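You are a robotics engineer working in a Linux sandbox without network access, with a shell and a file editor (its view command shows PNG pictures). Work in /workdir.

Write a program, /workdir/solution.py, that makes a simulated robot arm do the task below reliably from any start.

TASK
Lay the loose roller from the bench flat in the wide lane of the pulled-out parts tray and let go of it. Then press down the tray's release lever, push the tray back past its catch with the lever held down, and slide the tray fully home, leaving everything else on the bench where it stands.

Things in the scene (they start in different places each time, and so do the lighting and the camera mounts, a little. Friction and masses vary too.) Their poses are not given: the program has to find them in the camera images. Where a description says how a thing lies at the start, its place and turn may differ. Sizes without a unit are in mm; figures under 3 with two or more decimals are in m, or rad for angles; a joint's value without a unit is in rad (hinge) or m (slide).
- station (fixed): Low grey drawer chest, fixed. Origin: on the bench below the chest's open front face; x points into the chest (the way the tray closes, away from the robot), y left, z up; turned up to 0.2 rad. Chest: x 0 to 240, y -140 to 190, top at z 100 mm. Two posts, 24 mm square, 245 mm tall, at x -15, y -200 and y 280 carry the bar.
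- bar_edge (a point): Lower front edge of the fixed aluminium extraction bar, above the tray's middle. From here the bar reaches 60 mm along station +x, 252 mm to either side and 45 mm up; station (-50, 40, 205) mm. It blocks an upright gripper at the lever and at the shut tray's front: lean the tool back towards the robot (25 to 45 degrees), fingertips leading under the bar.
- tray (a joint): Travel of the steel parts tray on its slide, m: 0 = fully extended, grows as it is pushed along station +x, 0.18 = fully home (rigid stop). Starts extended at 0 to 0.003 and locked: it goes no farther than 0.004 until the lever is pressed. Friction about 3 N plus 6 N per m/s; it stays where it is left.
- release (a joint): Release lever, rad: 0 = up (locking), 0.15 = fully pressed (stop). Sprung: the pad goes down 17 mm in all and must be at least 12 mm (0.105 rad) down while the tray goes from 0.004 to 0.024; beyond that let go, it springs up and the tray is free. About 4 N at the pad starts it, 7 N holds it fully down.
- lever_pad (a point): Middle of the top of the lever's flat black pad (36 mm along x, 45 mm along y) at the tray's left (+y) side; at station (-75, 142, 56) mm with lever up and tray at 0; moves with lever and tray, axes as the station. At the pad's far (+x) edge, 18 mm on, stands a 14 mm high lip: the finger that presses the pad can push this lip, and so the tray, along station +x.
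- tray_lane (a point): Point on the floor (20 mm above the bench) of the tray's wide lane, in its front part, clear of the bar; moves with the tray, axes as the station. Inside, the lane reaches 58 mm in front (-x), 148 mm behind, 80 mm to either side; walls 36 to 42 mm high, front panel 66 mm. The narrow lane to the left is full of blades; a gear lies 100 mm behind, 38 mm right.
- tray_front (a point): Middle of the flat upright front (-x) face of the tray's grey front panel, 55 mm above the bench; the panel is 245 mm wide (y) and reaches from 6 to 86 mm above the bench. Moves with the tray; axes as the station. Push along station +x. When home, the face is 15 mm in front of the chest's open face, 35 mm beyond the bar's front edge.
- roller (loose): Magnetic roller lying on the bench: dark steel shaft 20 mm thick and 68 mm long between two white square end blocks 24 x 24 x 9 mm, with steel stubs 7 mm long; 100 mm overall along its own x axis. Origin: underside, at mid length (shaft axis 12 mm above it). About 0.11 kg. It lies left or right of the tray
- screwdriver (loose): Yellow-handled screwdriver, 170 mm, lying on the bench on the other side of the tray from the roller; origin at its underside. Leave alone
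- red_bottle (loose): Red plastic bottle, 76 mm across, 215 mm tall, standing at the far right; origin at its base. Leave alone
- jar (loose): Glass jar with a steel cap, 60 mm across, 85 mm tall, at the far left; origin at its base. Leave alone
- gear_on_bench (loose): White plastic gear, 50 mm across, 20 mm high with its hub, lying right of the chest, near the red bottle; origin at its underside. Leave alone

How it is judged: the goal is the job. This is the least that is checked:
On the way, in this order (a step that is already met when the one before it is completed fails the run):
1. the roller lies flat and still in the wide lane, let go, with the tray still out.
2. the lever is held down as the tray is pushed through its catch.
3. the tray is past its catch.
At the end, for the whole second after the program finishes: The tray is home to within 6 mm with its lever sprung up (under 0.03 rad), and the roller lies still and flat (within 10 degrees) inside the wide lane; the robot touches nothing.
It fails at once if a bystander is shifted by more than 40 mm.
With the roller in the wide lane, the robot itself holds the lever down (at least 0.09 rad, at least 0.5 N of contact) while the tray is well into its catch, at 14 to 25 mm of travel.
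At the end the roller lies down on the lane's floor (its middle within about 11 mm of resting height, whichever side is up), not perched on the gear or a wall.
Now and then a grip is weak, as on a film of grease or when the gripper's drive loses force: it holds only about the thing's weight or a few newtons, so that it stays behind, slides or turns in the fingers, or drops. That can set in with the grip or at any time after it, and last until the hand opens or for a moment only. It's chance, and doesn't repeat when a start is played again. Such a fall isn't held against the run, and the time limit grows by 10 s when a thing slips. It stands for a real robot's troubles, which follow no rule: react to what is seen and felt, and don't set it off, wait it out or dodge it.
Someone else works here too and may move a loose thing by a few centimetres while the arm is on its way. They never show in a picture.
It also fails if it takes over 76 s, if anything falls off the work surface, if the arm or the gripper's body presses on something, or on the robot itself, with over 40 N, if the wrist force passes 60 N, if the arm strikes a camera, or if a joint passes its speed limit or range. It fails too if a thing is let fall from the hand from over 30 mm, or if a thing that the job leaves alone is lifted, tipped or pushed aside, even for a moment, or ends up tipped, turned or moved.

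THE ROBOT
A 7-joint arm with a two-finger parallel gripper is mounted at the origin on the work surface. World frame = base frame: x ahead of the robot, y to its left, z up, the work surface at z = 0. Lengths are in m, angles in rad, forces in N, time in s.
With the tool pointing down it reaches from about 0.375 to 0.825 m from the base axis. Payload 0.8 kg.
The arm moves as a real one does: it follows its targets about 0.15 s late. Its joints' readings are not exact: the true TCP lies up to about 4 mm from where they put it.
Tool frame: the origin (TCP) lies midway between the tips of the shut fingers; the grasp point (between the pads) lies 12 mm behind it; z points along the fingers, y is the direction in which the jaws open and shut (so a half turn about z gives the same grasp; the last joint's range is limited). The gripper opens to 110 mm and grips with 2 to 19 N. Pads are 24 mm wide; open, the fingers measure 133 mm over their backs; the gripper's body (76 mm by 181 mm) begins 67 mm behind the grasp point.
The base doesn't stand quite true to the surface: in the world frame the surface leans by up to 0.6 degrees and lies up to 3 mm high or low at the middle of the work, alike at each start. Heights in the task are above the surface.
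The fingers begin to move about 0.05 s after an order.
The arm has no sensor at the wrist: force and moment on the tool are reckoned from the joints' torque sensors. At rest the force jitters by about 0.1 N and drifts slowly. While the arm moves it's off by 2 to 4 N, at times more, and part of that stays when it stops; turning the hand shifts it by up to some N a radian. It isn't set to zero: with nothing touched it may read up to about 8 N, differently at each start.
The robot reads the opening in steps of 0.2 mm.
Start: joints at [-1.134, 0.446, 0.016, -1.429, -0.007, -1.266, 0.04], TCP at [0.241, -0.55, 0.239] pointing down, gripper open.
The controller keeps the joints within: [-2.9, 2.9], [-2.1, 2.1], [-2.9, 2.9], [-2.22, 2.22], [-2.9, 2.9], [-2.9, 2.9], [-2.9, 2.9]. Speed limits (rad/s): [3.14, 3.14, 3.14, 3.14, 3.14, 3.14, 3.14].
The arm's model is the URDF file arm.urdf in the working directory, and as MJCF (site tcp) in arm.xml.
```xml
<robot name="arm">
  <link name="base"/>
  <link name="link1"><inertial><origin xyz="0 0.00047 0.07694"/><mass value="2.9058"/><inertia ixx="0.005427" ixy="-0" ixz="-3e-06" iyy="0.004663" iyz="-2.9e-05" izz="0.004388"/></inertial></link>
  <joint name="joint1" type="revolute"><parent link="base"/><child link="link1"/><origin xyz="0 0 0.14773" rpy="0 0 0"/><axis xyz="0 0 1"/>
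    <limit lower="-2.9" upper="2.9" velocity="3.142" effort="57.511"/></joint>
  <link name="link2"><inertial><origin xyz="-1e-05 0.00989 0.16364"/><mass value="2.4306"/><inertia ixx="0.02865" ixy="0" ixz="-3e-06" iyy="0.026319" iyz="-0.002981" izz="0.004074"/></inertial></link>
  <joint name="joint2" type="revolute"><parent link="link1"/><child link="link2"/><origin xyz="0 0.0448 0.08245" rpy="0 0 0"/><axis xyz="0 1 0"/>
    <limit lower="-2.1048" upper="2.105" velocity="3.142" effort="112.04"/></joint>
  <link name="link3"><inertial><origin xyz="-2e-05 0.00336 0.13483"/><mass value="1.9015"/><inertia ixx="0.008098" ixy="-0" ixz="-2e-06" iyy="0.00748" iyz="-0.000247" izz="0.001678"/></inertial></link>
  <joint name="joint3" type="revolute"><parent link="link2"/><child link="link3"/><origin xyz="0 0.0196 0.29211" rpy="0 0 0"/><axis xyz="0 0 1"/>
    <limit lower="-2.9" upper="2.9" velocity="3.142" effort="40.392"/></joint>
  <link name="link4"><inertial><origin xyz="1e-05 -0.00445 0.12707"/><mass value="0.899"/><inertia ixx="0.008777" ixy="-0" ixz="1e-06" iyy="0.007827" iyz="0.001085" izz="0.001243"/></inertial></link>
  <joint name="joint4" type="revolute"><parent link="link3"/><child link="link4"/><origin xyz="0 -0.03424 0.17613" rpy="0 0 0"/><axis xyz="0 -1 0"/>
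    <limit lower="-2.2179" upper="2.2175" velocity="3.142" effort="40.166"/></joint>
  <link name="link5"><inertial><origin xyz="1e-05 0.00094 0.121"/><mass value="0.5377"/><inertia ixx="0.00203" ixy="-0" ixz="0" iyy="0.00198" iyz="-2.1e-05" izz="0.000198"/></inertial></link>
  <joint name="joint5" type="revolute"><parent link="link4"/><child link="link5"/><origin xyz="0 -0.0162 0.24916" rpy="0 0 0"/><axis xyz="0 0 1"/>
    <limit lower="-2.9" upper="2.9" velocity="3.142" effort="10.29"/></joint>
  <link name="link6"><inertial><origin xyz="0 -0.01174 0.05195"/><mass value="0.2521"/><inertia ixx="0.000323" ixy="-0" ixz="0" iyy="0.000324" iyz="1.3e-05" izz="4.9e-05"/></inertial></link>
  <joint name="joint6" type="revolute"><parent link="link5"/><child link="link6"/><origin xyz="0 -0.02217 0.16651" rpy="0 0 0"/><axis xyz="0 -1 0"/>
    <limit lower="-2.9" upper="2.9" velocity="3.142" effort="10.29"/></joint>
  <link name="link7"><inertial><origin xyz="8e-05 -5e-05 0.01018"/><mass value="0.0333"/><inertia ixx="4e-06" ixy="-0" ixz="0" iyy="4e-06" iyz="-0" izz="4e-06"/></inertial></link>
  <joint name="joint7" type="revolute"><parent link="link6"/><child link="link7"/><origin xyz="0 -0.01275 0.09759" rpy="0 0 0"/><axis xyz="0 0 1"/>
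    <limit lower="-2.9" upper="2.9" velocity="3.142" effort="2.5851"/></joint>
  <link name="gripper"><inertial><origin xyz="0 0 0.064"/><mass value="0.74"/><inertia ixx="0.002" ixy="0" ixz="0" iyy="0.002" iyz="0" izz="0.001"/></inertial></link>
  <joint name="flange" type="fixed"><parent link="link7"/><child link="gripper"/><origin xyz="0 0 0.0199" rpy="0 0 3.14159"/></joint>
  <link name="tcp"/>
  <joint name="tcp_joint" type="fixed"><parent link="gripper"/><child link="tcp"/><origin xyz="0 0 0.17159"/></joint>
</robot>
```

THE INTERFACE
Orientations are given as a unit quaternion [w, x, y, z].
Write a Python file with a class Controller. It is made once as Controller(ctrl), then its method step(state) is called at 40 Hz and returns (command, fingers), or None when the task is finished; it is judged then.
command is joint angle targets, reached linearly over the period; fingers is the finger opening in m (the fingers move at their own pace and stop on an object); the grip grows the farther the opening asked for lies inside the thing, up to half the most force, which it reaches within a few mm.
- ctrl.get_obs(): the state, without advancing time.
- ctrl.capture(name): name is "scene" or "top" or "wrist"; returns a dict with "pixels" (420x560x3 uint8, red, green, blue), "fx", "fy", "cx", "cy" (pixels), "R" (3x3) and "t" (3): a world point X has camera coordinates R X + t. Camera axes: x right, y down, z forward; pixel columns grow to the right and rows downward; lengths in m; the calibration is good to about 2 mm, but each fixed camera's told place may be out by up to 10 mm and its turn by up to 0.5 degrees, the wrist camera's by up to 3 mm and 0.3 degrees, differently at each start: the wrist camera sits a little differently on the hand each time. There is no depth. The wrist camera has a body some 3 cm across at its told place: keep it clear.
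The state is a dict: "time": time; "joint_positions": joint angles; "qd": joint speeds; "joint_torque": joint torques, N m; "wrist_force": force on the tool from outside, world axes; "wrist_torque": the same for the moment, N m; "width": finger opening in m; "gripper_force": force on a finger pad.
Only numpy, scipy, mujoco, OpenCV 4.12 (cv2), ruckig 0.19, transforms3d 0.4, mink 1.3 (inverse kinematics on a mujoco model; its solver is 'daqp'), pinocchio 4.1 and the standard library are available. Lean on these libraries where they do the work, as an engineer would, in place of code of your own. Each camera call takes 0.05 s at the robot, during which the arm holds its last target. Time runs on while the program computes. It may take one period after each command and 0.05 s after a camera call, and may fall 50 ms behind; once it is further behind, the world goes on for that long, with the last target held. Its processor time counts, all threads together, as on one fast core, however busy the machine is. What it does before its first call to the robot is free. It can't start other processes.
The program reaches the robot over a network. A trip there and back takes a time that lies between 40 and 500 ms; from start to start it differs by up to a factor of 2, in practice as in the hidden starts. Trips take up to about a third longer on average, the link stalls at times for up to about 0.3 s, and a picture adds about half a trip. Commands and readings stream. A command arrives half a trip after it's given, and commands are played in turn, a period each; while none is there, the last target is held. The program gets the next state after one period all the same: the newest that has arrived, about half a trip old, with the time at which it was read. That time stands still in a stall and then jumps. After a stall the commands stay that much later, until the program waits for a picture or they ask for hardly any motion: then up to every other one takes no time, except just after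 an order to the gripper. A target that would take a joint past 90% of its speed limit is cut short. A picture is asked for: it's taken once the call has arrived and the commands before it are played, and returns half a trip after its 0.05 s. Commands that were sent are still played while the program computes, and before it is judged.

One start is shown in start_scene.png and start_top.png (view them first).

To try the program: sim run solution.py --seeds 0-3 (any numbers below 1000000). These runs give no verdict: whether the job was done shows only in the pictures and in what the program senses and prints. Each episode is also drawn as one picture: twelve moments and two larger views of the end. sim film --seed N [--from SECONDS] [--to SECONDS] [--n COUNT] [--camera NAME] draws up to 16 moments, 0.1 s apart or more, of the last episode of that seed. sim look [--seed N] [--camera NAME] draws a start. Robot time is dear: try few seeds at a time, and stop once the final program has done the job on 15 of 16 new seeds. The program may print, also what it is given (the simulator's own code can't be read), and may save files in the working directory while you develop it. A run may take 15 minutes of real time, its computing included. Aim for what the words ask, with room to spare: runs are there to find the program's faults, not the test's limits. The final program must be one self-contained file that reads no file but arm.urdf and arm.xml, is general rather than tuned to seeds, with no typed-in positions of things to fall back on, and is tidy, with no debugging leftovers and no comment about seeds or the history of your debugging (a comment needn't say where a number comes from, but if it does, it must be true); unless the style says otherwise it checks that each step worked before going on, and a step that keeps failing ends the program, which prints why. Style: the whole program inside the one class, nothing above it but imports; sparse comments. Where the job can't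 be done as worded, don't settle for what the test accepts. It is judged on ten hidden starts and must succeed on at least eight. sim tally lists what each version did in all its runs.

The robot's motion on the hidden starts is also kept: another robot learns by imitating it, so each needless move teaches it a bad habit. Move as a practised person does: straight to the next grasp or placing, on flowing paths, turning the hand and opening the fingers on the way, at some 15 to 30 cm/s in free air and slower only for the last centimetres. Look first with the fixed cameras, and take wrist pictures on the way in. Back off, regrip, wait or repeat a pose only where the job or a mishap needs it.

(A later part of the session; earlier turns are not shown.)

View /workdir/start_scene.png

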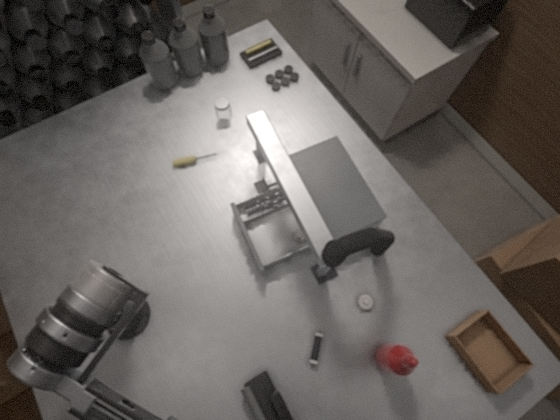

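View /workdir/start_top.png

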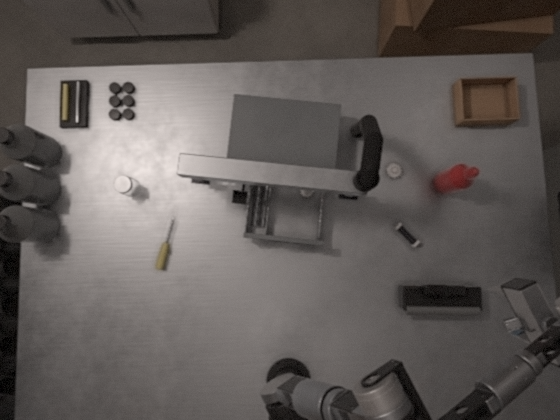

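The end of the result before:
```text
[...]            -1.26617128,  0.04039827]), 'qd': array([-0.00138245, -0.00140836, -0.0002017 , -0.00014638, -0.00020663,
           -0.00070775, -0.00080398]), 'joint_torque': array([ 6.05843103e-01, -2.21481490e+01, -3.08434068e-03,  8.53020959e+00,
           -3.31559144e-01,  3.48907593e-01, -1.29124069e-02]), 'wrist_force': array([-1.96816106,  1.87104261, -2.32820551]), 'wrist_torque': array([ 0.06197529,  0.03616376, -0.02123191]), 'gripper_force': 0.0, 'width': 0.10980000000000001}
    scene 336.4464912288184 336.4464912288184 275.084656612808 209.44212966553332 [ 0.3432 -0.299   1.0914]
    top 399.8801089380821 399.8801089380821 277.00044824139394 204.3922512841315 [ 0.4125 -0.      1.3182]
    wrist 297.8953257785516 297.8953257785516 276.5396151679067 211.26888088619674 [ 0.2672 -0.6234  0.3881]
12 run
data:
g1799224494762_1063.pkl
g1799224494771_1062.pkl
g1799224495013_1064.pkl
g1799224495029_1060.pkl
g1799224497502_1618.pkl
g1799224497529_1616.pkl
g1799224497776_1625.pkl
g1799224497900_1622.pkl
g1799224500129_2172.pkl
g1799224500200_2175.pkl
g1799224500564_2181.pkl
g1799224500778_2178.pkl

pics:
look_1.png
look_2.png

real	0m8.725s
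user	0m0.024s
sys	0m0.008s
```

```bash
cd /workdir; cat > dev/ren.py <<'E'
import os,pickle,cv2,numpy as np
ids=['1060','1062','1063','1064','1616','1618','1622','1625','2172','2175','2178','2181']
for i,p in enumerate(ids):
    for f in os.listdir('data'):
        if f.endswith('_'+p+'.pkl'): os.rename('data/'+f,'data/s%d.pkl'%i)
for cam in('top','scene'):
    ims=[pickle.load(open('data/s%d.pkl'%i,'rb'))[cam]['pixels'][:,:,::-1] for i in range(12)]
    cv2.imwrite('pics/all_%s.png'%cam,np.vstack([np.hstack(ims[i:i+3]) for i in range(0,12,3)]))
E
python dev/ren.py
```

View /workdir/pics/all_top.png

View /workdir/pics/all_scene.png

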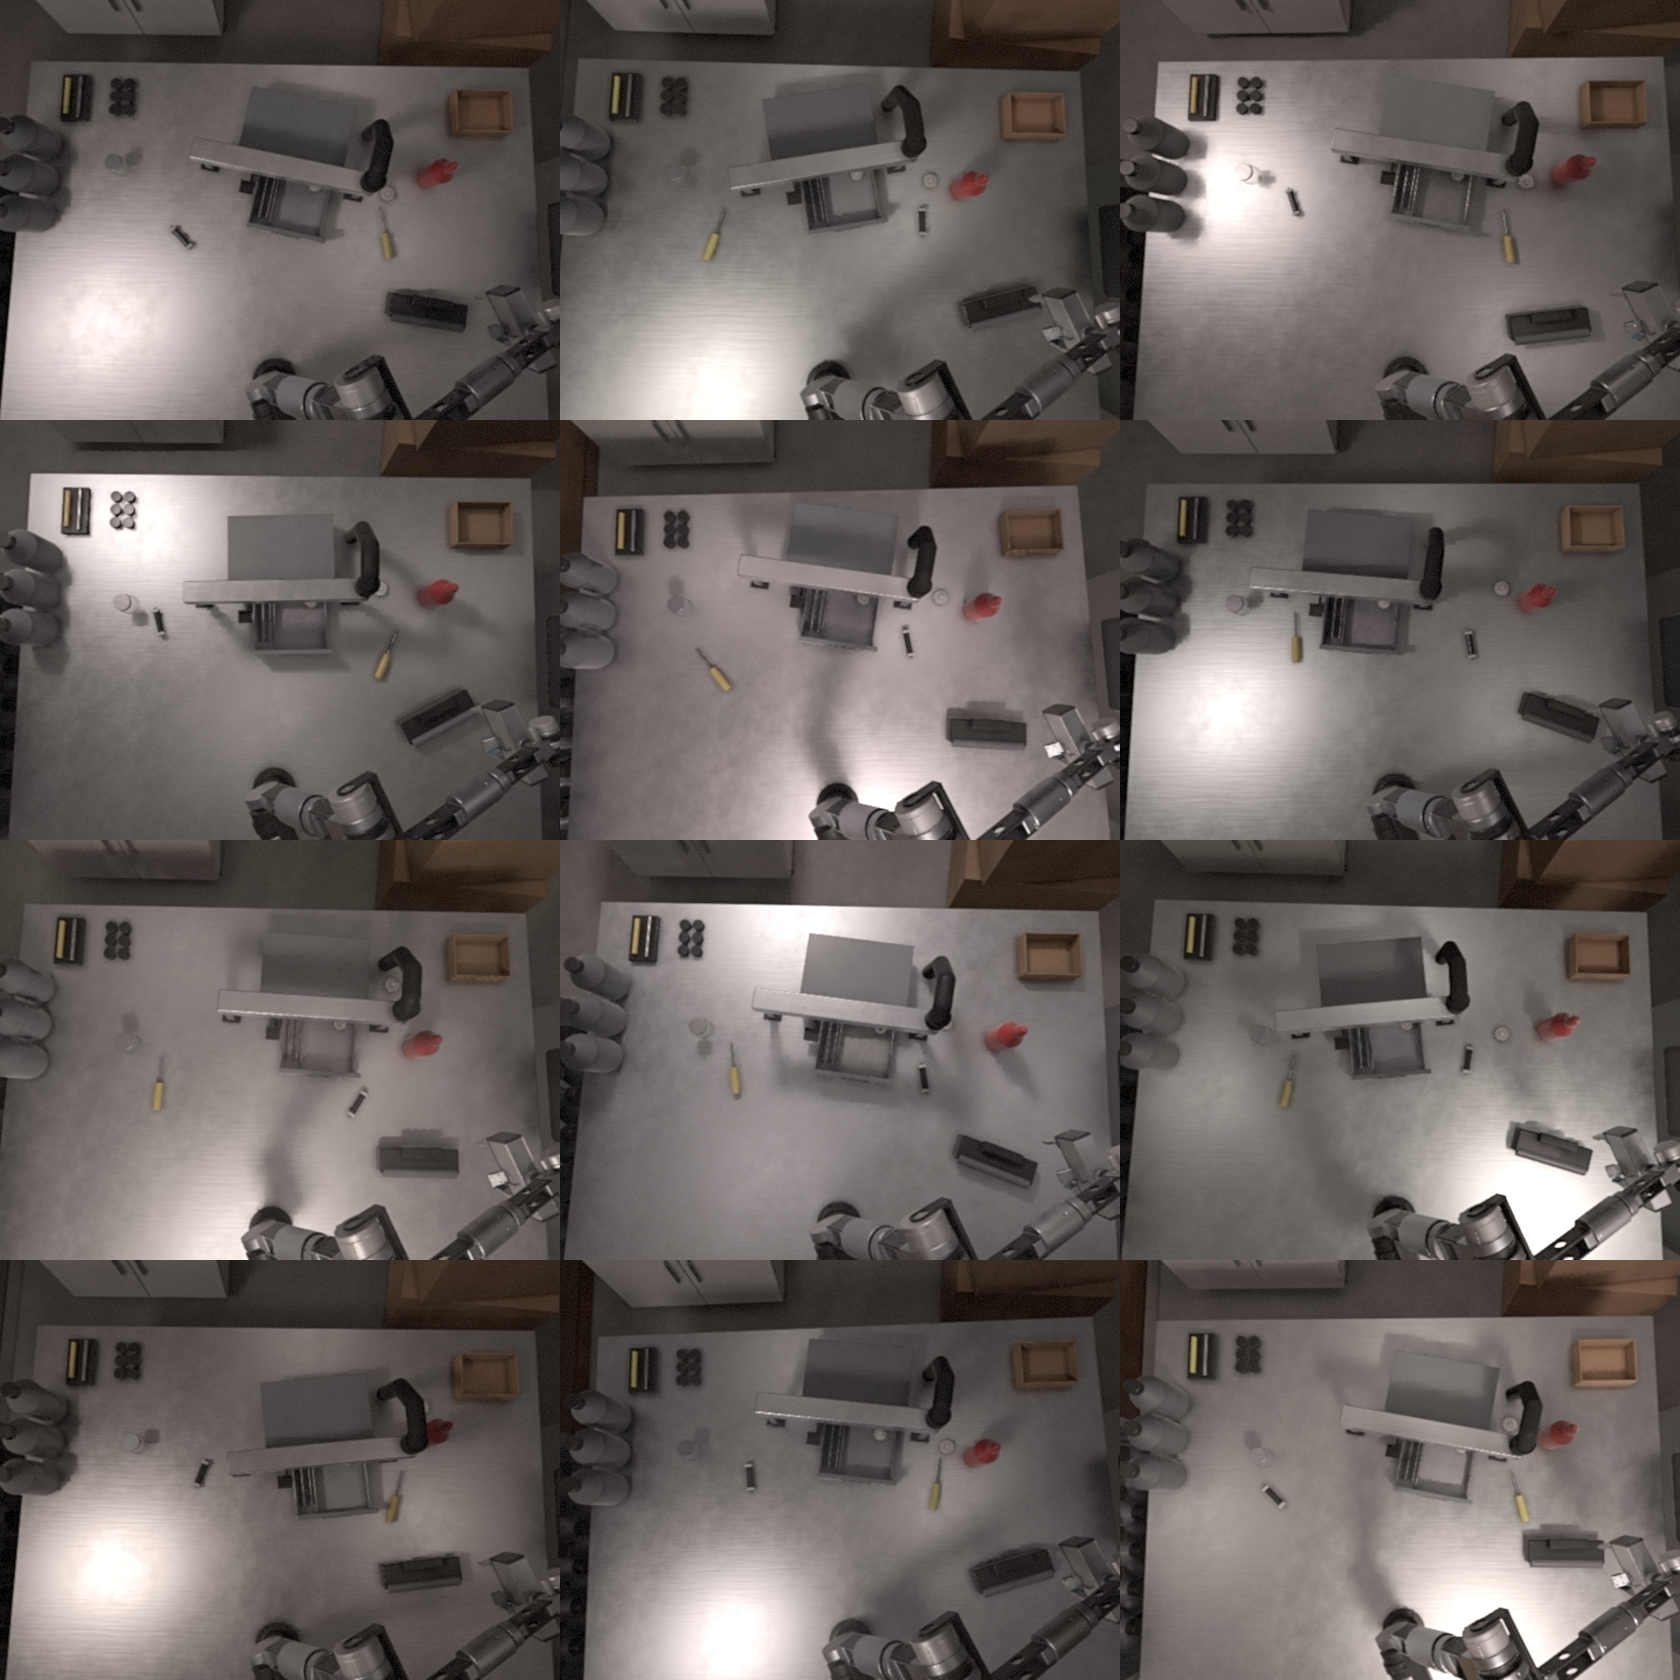

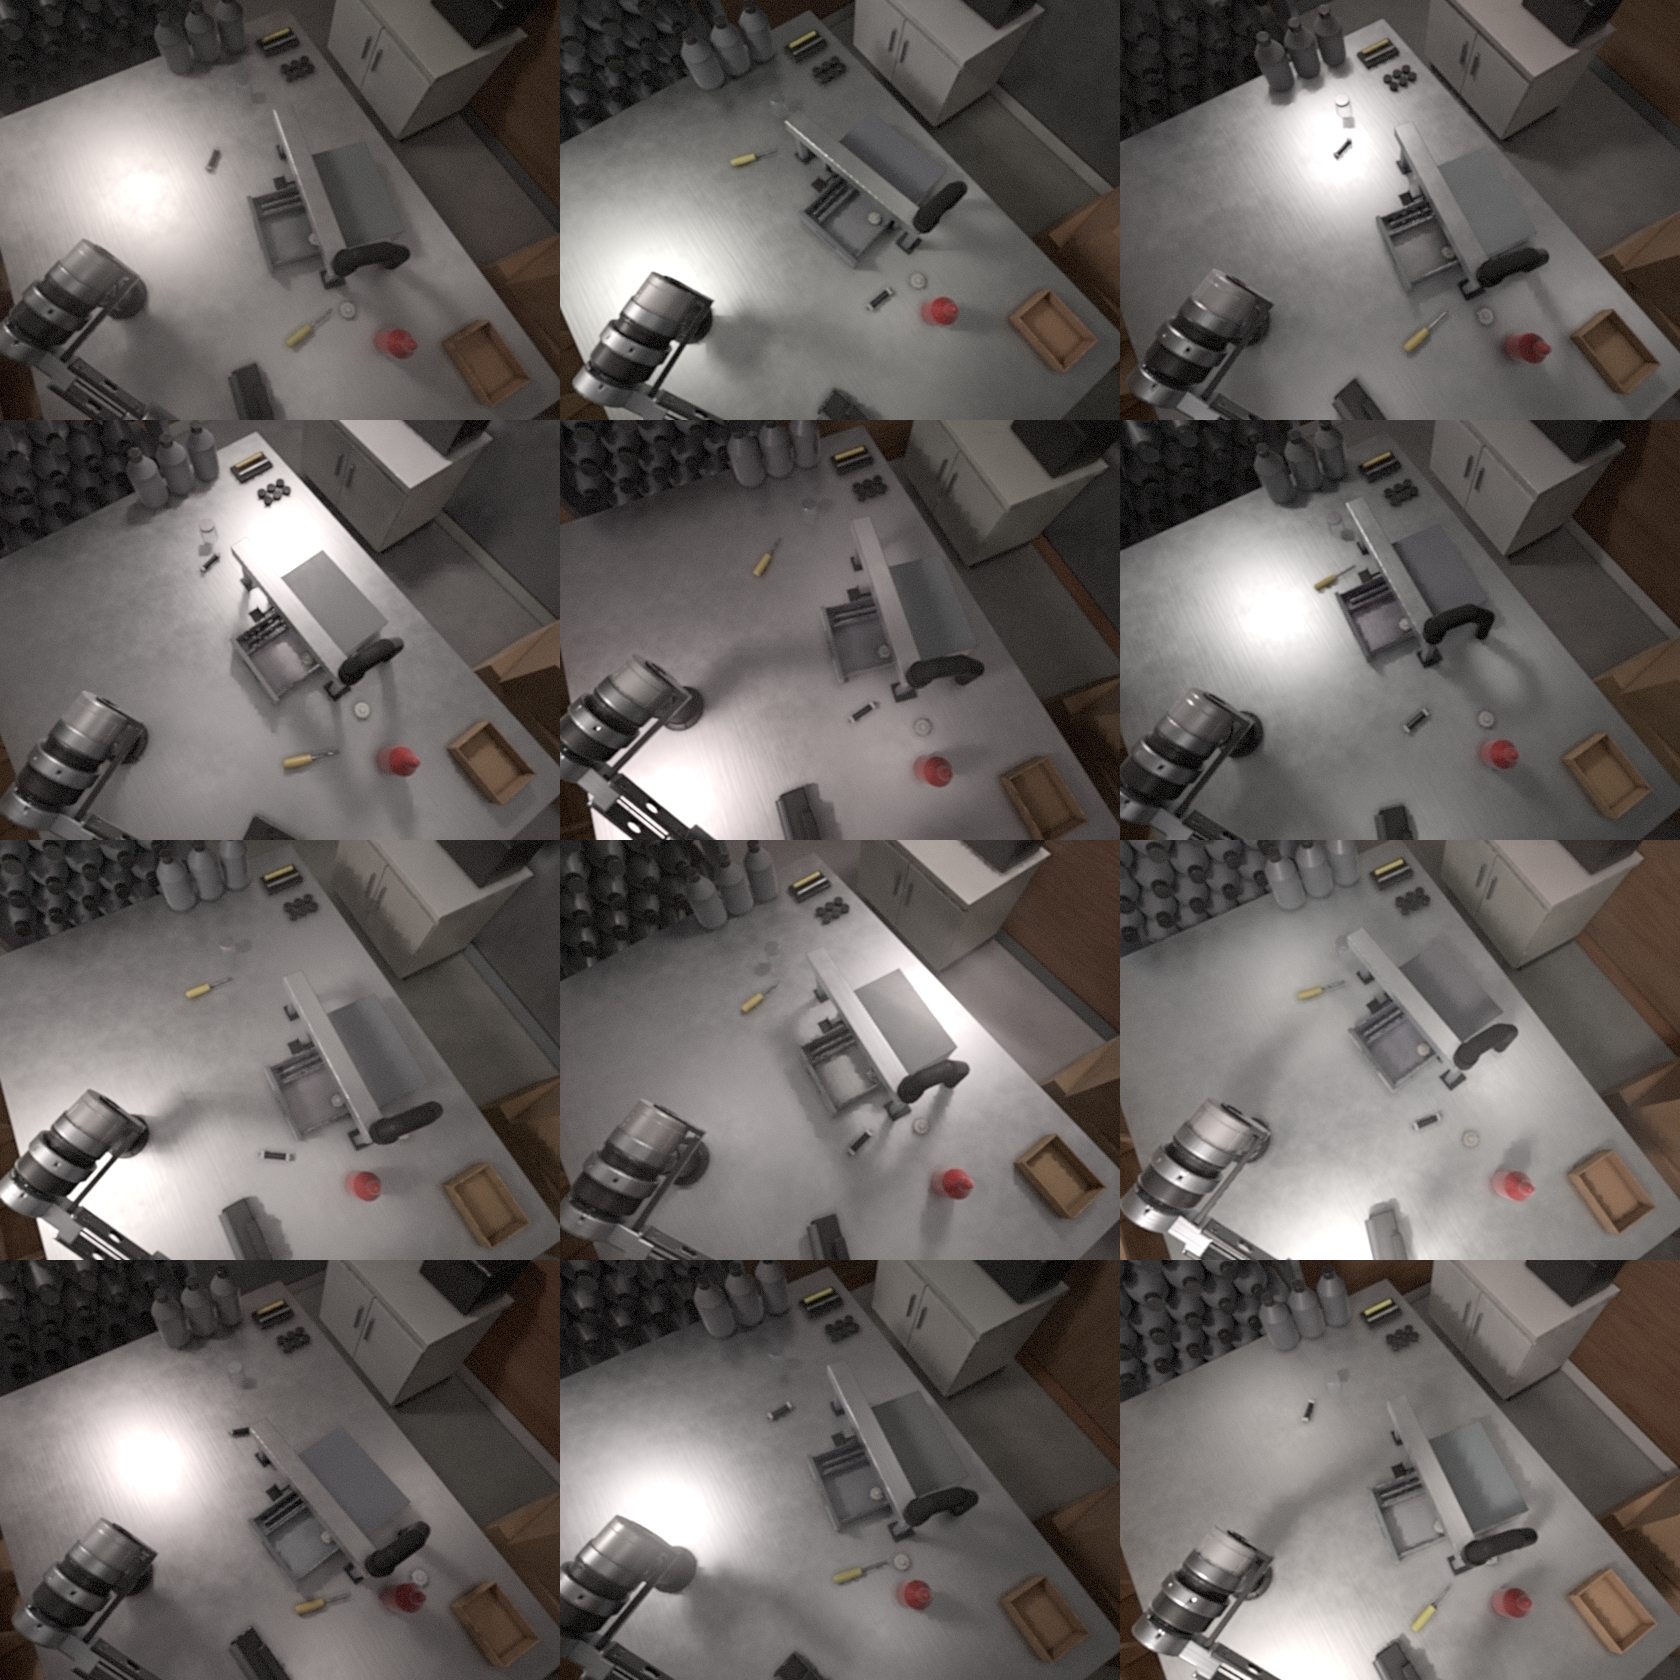

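```bash
cd /workdir; cat > dev/crop.py <<'E'
import pickle,cv2,numpy as np
o=[]
for i in (3,7):
    d=pickle.load(open('data/s%d.pkl'%i,'rb'))
    a=d['top']['pixels'][70:260,150:420,::-1]; b=d['scene']['pixels'][110:300,190:460,::-1]
    o.append(np.hstack([cv2.resize(x,None,fx=3.5,fy=3.5,interpolation=cv2.INTER_CUBIC) for x in(a,b)]))
cv2.imwrite('pics/c.png',np.vstack(o))
import mujoco
m=mujoco.MjModel.from_xml_path('arm.xml');D=mujoco.MjData(m);D.qpos[:]=d['obs']['joint_positions'];mujoco.mj_forward(m,D)
R=D.site_xmat[0].reshape(3,3);p=D.site_xpos[0];print(R,p)
c=d['wrist'];Rc=np.array(c['R']);print(R.T@Rc.T, R.T@(-Rc.T@c['t']-p)); print(c.keys())
E
python dev/crop.py
```

View /workdir/pics/c.png

```text
[[ 4.01157077e-01 -9.16009180e-01 -4.26887645e-04]
 [-9.16007973e-01 -4.01157248e-01  1.50193333e-03]
 [-1.54703379e-03 -2.11478698e-04 -9.99998781e-01]] [ 0.2406291  -0.54923865  0.23774462]
[[ 8.33754279e-04 -9.56772322e-01 -2.90836773e-01]
 [ 9.99998220e-01  1.28997416e-03 -1.37691935e-03]
 [ 1.69257025e-03 -2.90835107e-01  9.56771695e-01]] [ 0.0783816   0.00535311 -0.15047518]
dict_keys(['pixels', 'fx', 'fy', 'cx', 'cy', 'R', 't'])
```

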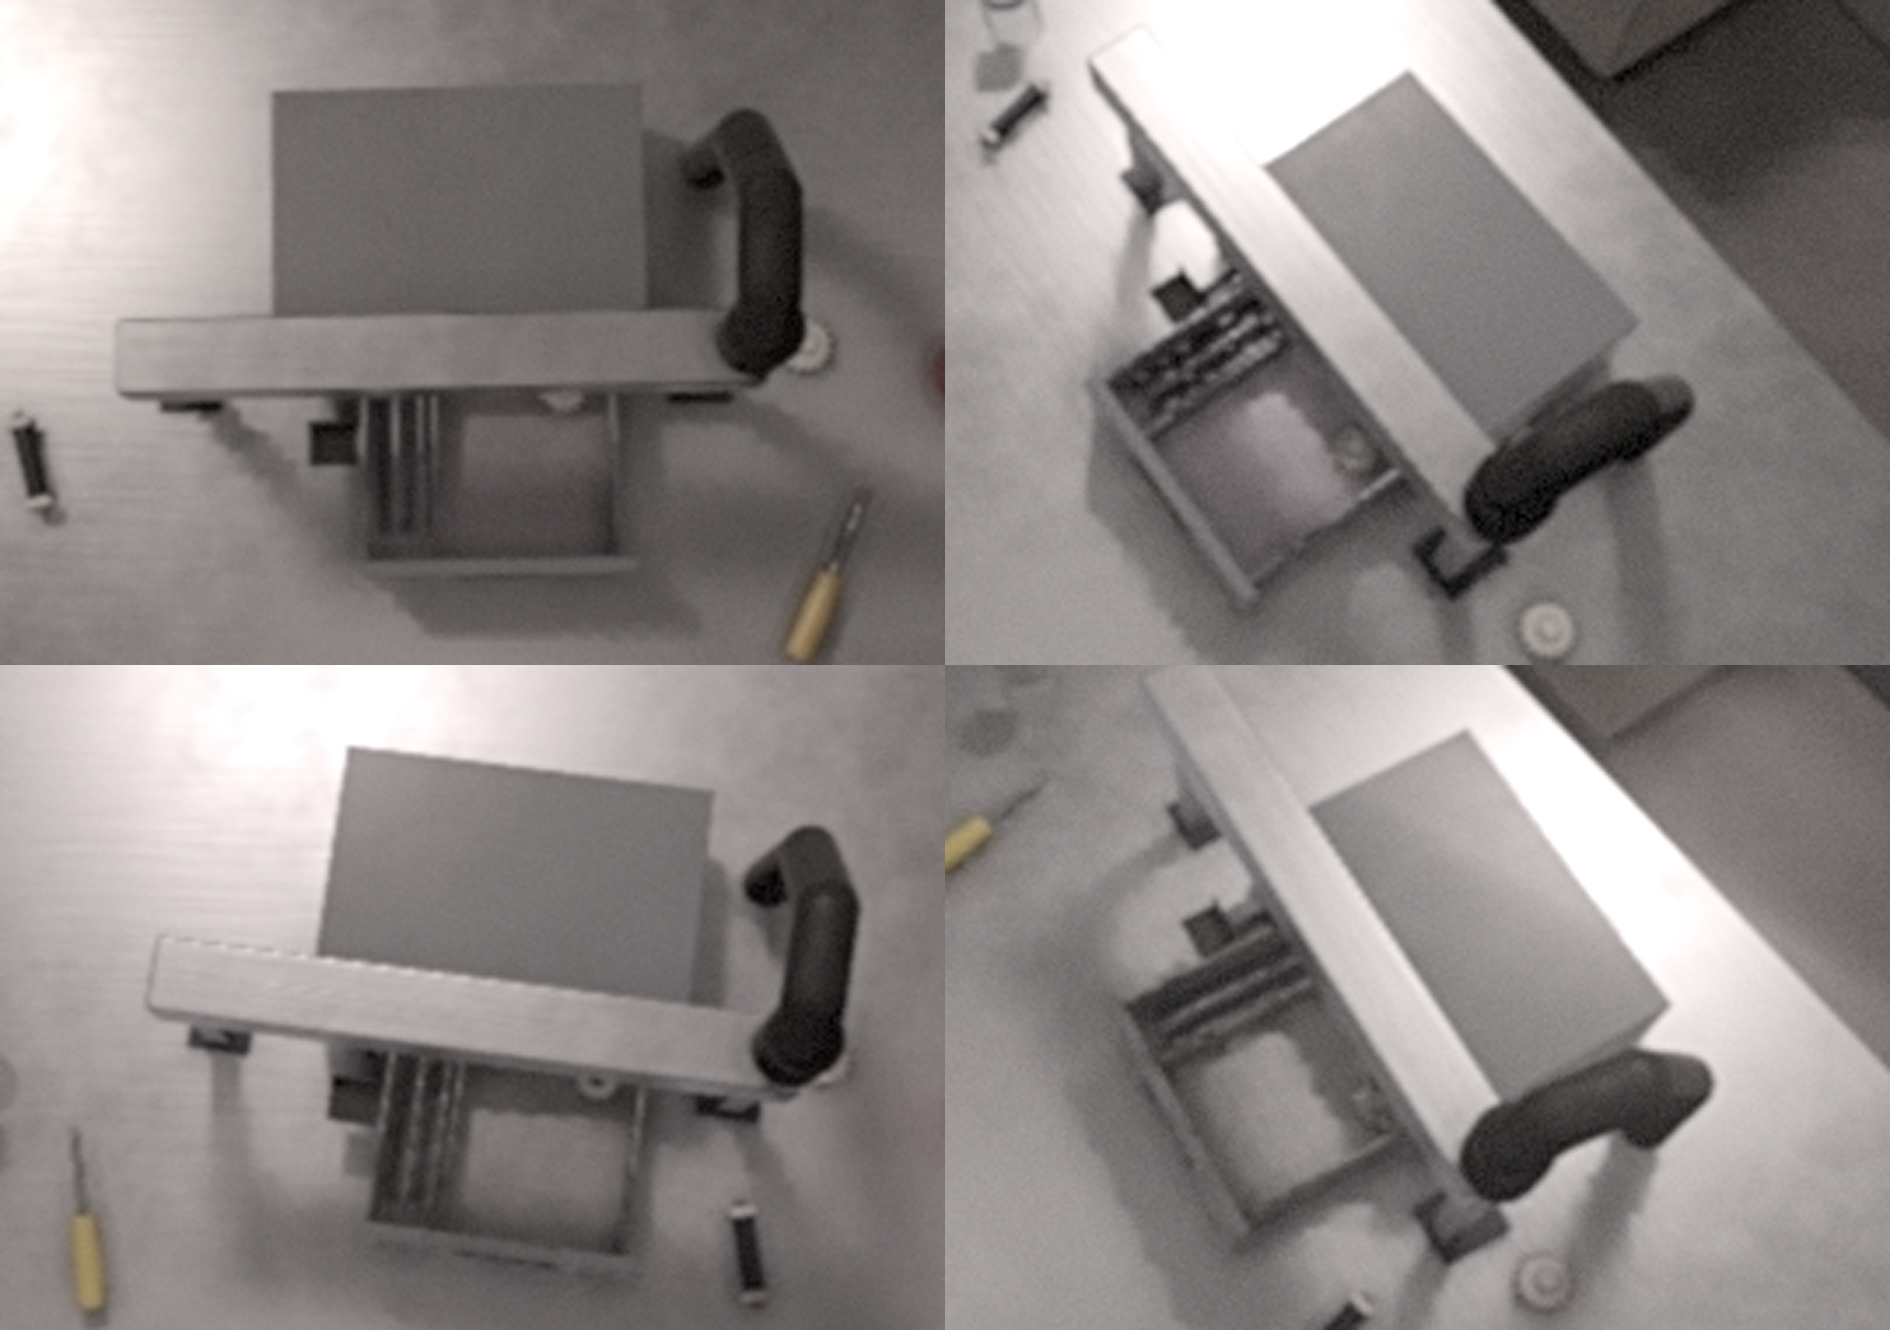

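```bash
cd /workdir; cat > dev/fit0.py <<'E'
import pickle,cv2,numpy as np,time
from scipy.optimize import minimize
from scipy.ndimage import map_coordinates
def proj(c,X):
    Y=X@np.array(c['R']).T+c['t']; return np.stack([c['fx']*Y[...,0]/Y[...,2]+c['cx'],c['fy']*Y[...,1]/Y[...,2]+c['cy']],-1)
def w(p,X):
    c,s=np.cos(p[2]),np.sin(p[2]); return X@np.array([[c,s,0],[-s,c,0],[0,0,1]])+[p[0],p[1],0]
E=np.array([[240,-140,100,240,190,100],[70,-140,100,240,-140,100],[70,190,100,240,190,100],
[-50,-170,250,-50,292,250],[10,-170,250,10,292,250],[-50,292,250,10,292,250],
[-93,119.5,56,-93,164.5,56],[-93,164.5,56,-57,164.5,56]])/1e3
def ortho(c,z,yaw,res=0.003,cen=(0.67,0),n=(260,300)):
    u,v=np.meshgrid((np.arange(n[0])-n[0]/2)*res,(np.arange(n[1])-n[1]/2)*res,indexing='ij')
    P=w([cen[0],cen[1],yaw],np.stack([u,v,0*u+z],-1)); q=proj(c,P).astype(np.float32)
    return cv2.remap(c['g'],q[...,0],q[...,1],cv2.INTER_LINEAR,borderMode=cv2.BORDER_REPLICATE)
def score(c,p):
    s=0
    for e in E:
        n=int(np.linalg.norm(e[3:]-e[:3])/0.005); P=proj(c,w(p,np.linspace(e[:3],e[3:],n)))
        d=P[-1]-P[0]; d/=np.linalg.norm(d)
        g=map_coordinates(c['gx'],P.T[::-1],order=1)*d[1]-map_coordinates(c['gy'],P.T[::-1],order=1)*d[0]
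        s+=np.sqrt(n)*np.sqrt(np.abs(g)).mean()
    return s
if __name__=='__main__':
  out=[];ps={}
  for i in range(12):
    d=pickle.load(open('data/s%d.pkl'%i,'rb'))
    for n in('top','scene'):
        c=d[n]; c['g']=cv2.GaussianBlur(np.log(c['pixels'].astype(np.float32).mean(2)+10),(0,0),0.8)
        c['gy'],c['gx']=np.gradient(c['g'])
    c=d['top'];best=(0,)
    for yaw in np.arange(-.26,.261,.02):
        S=0
        for z in (0.1,0.25,0.056):
            o=ortho(c,z,yaw);gu,gv=np.gradient(o)
            for e in E[np.isclose(E[:,2],z)]:
                g=gv if e[1]==e[4] else gu; L=int(np.linalg.norm(e[3:]-e[:3])/.003)
                f=cv2.blur(np.sqrt(np.abs(g)),(1,L) if e[1]==e[4] else (L,1))*np.sqrt(L)
                m=np.round((e[:2]+e[3:5])/2/.003).astype(int); S=S+np.roll(f,-m,(0,1))
        k=np.unravel_index(S.argmax(),S.shape)
        if S[k]>best[0]: best=(S[k],*w([.67,0,yaw],np.array([(k[0]-130)*.003,(k[1]-150)*.003,0]))[:2],yaw)
    r=[]
    for n in('top','scene'):
        bs=None
        for dx in ([0] if n=='top' else (-.01,0,.01)):
          for dy in ([0] if n=='top' else (-.01,0,.01)):
            p0=np.array(best[1:])+[dx,dy,0]
            f=minimize(lambda p:-score(d[n],p),p0,method='Nelder-Mead',options=dict(initial_simplex=p0+np.vstack([np.zeros(3),np.diag([.003,.003,.01])]),xatol=1e-4))
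            if bs is None or f.fun<bs.fun: bs=f
        r.append(bs.x)
    print(i,np.round(r[0],4),np.round(r[1]-r[0],4)); ps[i]=r
  pickle.dump(ps,open('data/ps.pkl','wb'))
E
python dev/fit0.py
```

```text
0 [ 0.6432 -0.0568 -0.196 ] [-0.0039  0.0008  0.0092]
1 [0.6588 0.0007 0.1867] [ 0.0091 -0.0114  0.001 ]
2 [ 0.5834 -0.2278 -0.1378] [ 0.015   0.0428 -0.0267]
3 [ 0.6242 -0.0462  0.0296] [-0.0027  0.0029  0.0053]
4 [ 0.676  -0.0359 -0.1654] [ 0.0016 -0.0015  0.0038]
5 [ 0.6438  0.0991 -0.0965] [-0.0006 -0.0043  0.021 ]
6 [ 0.6552 -0.1423 -0.0474] [0.0048 0.0056 0.0102]
7 [ 0.6351 -0.0474 -0.1087] [-0.0055  0.0003 -0.0077]
8 [0.6316 0.0416 0.1208] [ 0.0112 -0.0058 -0.0098]
9 [ 0.5985 -0.1413  0.1091] [-0.0131 -0.001   0.0028]
10 [ 0.6814 -0.0494 -0.1418] [0.0077 0.0037 0.0007]
11 [ 0.5999 -0.1211 -0.1794] [ 0.0027 -0.0066  0.009 ]
```

```bash
cd /workdir; cat > dev/kin.py <<'E'
import numpy as np, mujoco, mink, time
from scipy.spatial.transform import Rotation as Ro
m=mujoco.MjModel.from_xml_path('/workdir/arm.xml')
m.jnt_range[:,0]+=0.05;m.jnt_range[:,1]-=0.05
m.jnt_range[[4,6]]=[-2.75,2.75]
cfg=mink.Configuration(m)
ft=mink.FrameTask('tcp','site',1.0,0.3); pt=mink.PostureTask(m,0.003)
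lim=[mink.ConfigurationLimit(m)]
def rot(yaw,lean,tilt=0): return Ro.from_euler('ZYX',[yaw,-lean,tilt]).as_matrix()@np.diag([-1.,1,-1])
def ik(p,ref,seed=None,n=40):
    cfg.update(ref if seed is None else seed); pt.set_target(ref)
    ft.set_target(mink.SE3.from_rotation_and_translation(mink.SO3.from_matrix(rot(*p[3:])),np.array(p[:3],float)))
    for i in range(n):
        v=mink.solve_ik(cfg,[ft,pt],1.0,'daqp',damping=1e-6,limits=lim); v*=min(1,0.4/(abs(v).max()+1e-9)); cfg.integrate_inplace(v,1.0)
        if abs(v).max()<1e-4: break
    return cfg.q.copy(),np.linalg.norm(ft.compute_error(cfg)),i
if __name__=='__main__':
  np.set_printoptions(precision=2,suppress=True)
  for p in ([.49,0,.025,0,.26],[.49,0,.025,.4,.26],[.49,0,.025,-.4,.26],[.525,0,.04,0,.42],[.56,0,.04,0,.52],[.56,0,.04,-.4,.52],[.66,0,.05,0,.6],[.41,0,.065,0,.1],[.55,.4,.005,.7,.26],[.55,-.3,.005,0,.26]):
    ref=np.array([np.arctan2(p[1],p[0]),.5,0,-2,.5,-.4,2.5]);t=time.time()
    print(p,*ik(p,ref),time.time()-t)
E
python dev/kin.py
```

```text
[0.49, 0, 0.025, 0, 0.26] [ 0.35  0.51 -0.37 -2.07  0.49 -0.37  2.75] 0.00021792500883963928 3 0.00128173828125
[0.49, 0, 0.025, 0.4, 0.26] [ 0.03  0.45 -0.06 -2.1   0.36 -0.38  2.39] 1.5931460292166097e-05 3 0.0004980564117431641
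[0.49, 0, 0.025, -0.4, 0.26] [ 0.81  0.86 -0.99 -1.96  1.08 -0.65  2.75] 0.0006815946027754074 5 0.0006134510040283203
[0.525, 0, 0.04, 0, 0.42] [ 0.25  0.47 -0.26 -2.1   0.52 -0.19  2.7 ] 0.00016391906816015078 4 0.00048613548278808594
[0.56, 0, 0.04, 0, 0.52] [ 0.14  0.48 -0.13 -2.09  0.6  -0.06  2.6 ] 9.221379730102443e-05 4 0.0004572868347167969
[0.56, 0, 0.04, -0.4, 0.52] [ 0.78  0.8  -0.86 -1.95  1.11 -0.3   2.75] 0.0007183276197412223 4 0.00047659873962402344
[0.66, 0, 0.05, 0, 0.6] [ 0.13  0.59 -0.13 -1.88  0.59 -0.09  2.62] 9.499743368212763e-05 4 0.0004839897155761719
[0.41, 0, 0.065, 0, 0.1] [ 0.62  0.47 -0.69 -2.09  0.5  -0.64  2.75] 0.0003605246826251617 4 0.000461578369140625
[0.55, 0.4, 0.005, 0.7, 0.26] [ 0.87  0.81 -0.34 -1.55  0.46 -0.6   2.75] 0.00022669349855460022 4 0.0004763603210449219
[0.55, -0.3, 0.005, 0, 0.26] [-0.51  0.67 -0.02 -1.73  0.29 -0.53  2.38] 5.427706649114866e-05 3 0.0004055500030517578
```

```bash
cd /workdir; cat > dev/explore.py <<'E'
import sys; sys.path.insert(0,'/workdir/dev')
import numpy as np, pickle
from kin import *
class Controller:
    def __init__(s,c):
        s.c=c; s.st=c.get_obs(); s.q=s.st['joint_positions'].copy(); s.w=0.11; s.log=[]; s.pics=[]; s.g=s.run(); s.p=None
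    def step(s,st):
        s.st=st; s.log.append((dict(st),s.q.copy()))
        try: next(s.g)
        except StopIteration:
            pickle.dump((s.log,s.pics),open('/workdir/data/ex.pkl','wb')); return None
        return s.q,s.w
    def ref(s,p): return np.array([np.arctan2(p[1],p[0]),.5,0,-2,.5,-.4,2.5])
    def j(s,p,T):
        q1,e,_=ik(p,s.ref(p)); print(len(s.log),np.round(q1,2),e); q0=s.q
        for u in np.linspace(0,1,int(T*40)):
            s.q=q0+(q1-q0)*u*u*(3-2*u); yield
        s.p=np.array(p,float)
    def l(s,p,T,fmax=1e9):
        p0=s.p; f0=s.st['wrist_force'].copy(); print(len(s.log),'lin')
        for u in np.linspace(0,1,int(T*40)):
            s.p=p0+(p-p0)*u; s.q=ik(s.p,s.ref(s.p),s.q,3)[0]; yield
            if np.linalg.norm(s.st['wrist_force']-f0)>fmax: print('stop',len(s.log)); break
    def wait(s,n):
        for i in range(n): yield
    def pic(s,*names):
        yield from s.wait(12)
        for n in names: s.pics.append((n,s.c.capture(n),s.c.get_obs()))
    def S(s,x,y,z,lean,dy=0):
        a=0.032; return np.array([.623+x*np.cos(a)-y*np.sin(a),-.045+x*np.sin(a)+y*np.cos(a),z,a+dy,lean])
    def run(s):
        s.w=0.0
        yield from s.j([.62,-.15,.62,0,1.45],3); yield from s.pic('scene','top','wrist')
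        yield from s.j([.62,-.15,.62,0,1.45,1.0],1.5); yield from s.pic('scene','top')
        yield from s.j(s.S(-.2,.05,.26,.26),3); yield from s.pic('wrist')
        yield from s.j(s.S(-.13,-.035,.13,.26),1.5); yield from s.pic('wrist')
        yield from s.j(s.S(-.11,.142,.12,.42),1.5); yield from s.pic('wrist')
        yield from s.l(s.S(-.078,.142,.075,.42),1); yield from s.pic('wrist','scene')
        yield from s.l(s.S(-.078,.142,.03,.42),3,16); yield from s.pic('wrist')
        p=s.S(-.035,.142,s.p[2]+.001,.5)
        yield from s.l(p,2,25); yield from s.pic('wrist')
        yield from s.l(s.S(-.12,.13,.12,.4),1); yield from s.pic('wrist','top','scene')
E
sim run dev/explore.py --seeds 3; ls pics
```

```text
seed 3: ran (23.63 s)
  peaks (forces smoothed over 0.04 s; joint_speed as a share of its limit): {'wrist_N': 29.07, 'joint_speed': 0.38}; upsets: ['roller was moved 25 mm at 14.1 s']
  printed:
    1 [-0.25 -0.08 -0.17 -1.67  1.3  -0.43  1.8 ] 0.0005856522253536631
    133 [-0.94  0.39  0.34 -1.16  1.38 -1.63  1.71] 0.00017312263847267133
    205 [ 1.27  0.41 -1.44 -1.88  0.53 -0.99  2.75] 0.0003474710970595773
    337 [ 0.1   0.31 -0.3  -1.98  0.25 -0.62  2.75] 0.00022745297006319267
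    409 [ 0.97  0.53 -0.88 -1.98  0.73 -0.48  2.75] 0.0004551966366658145
    481 lin
    533 lin
    stop 642
    654 lin
    746 lin
seed 3 drawn, picture: /workdir/pics/film_13_3.png
1 run
all_scene.png
all_top.png
c.png
film_13_3.png
look_1.png
look_2.png
```

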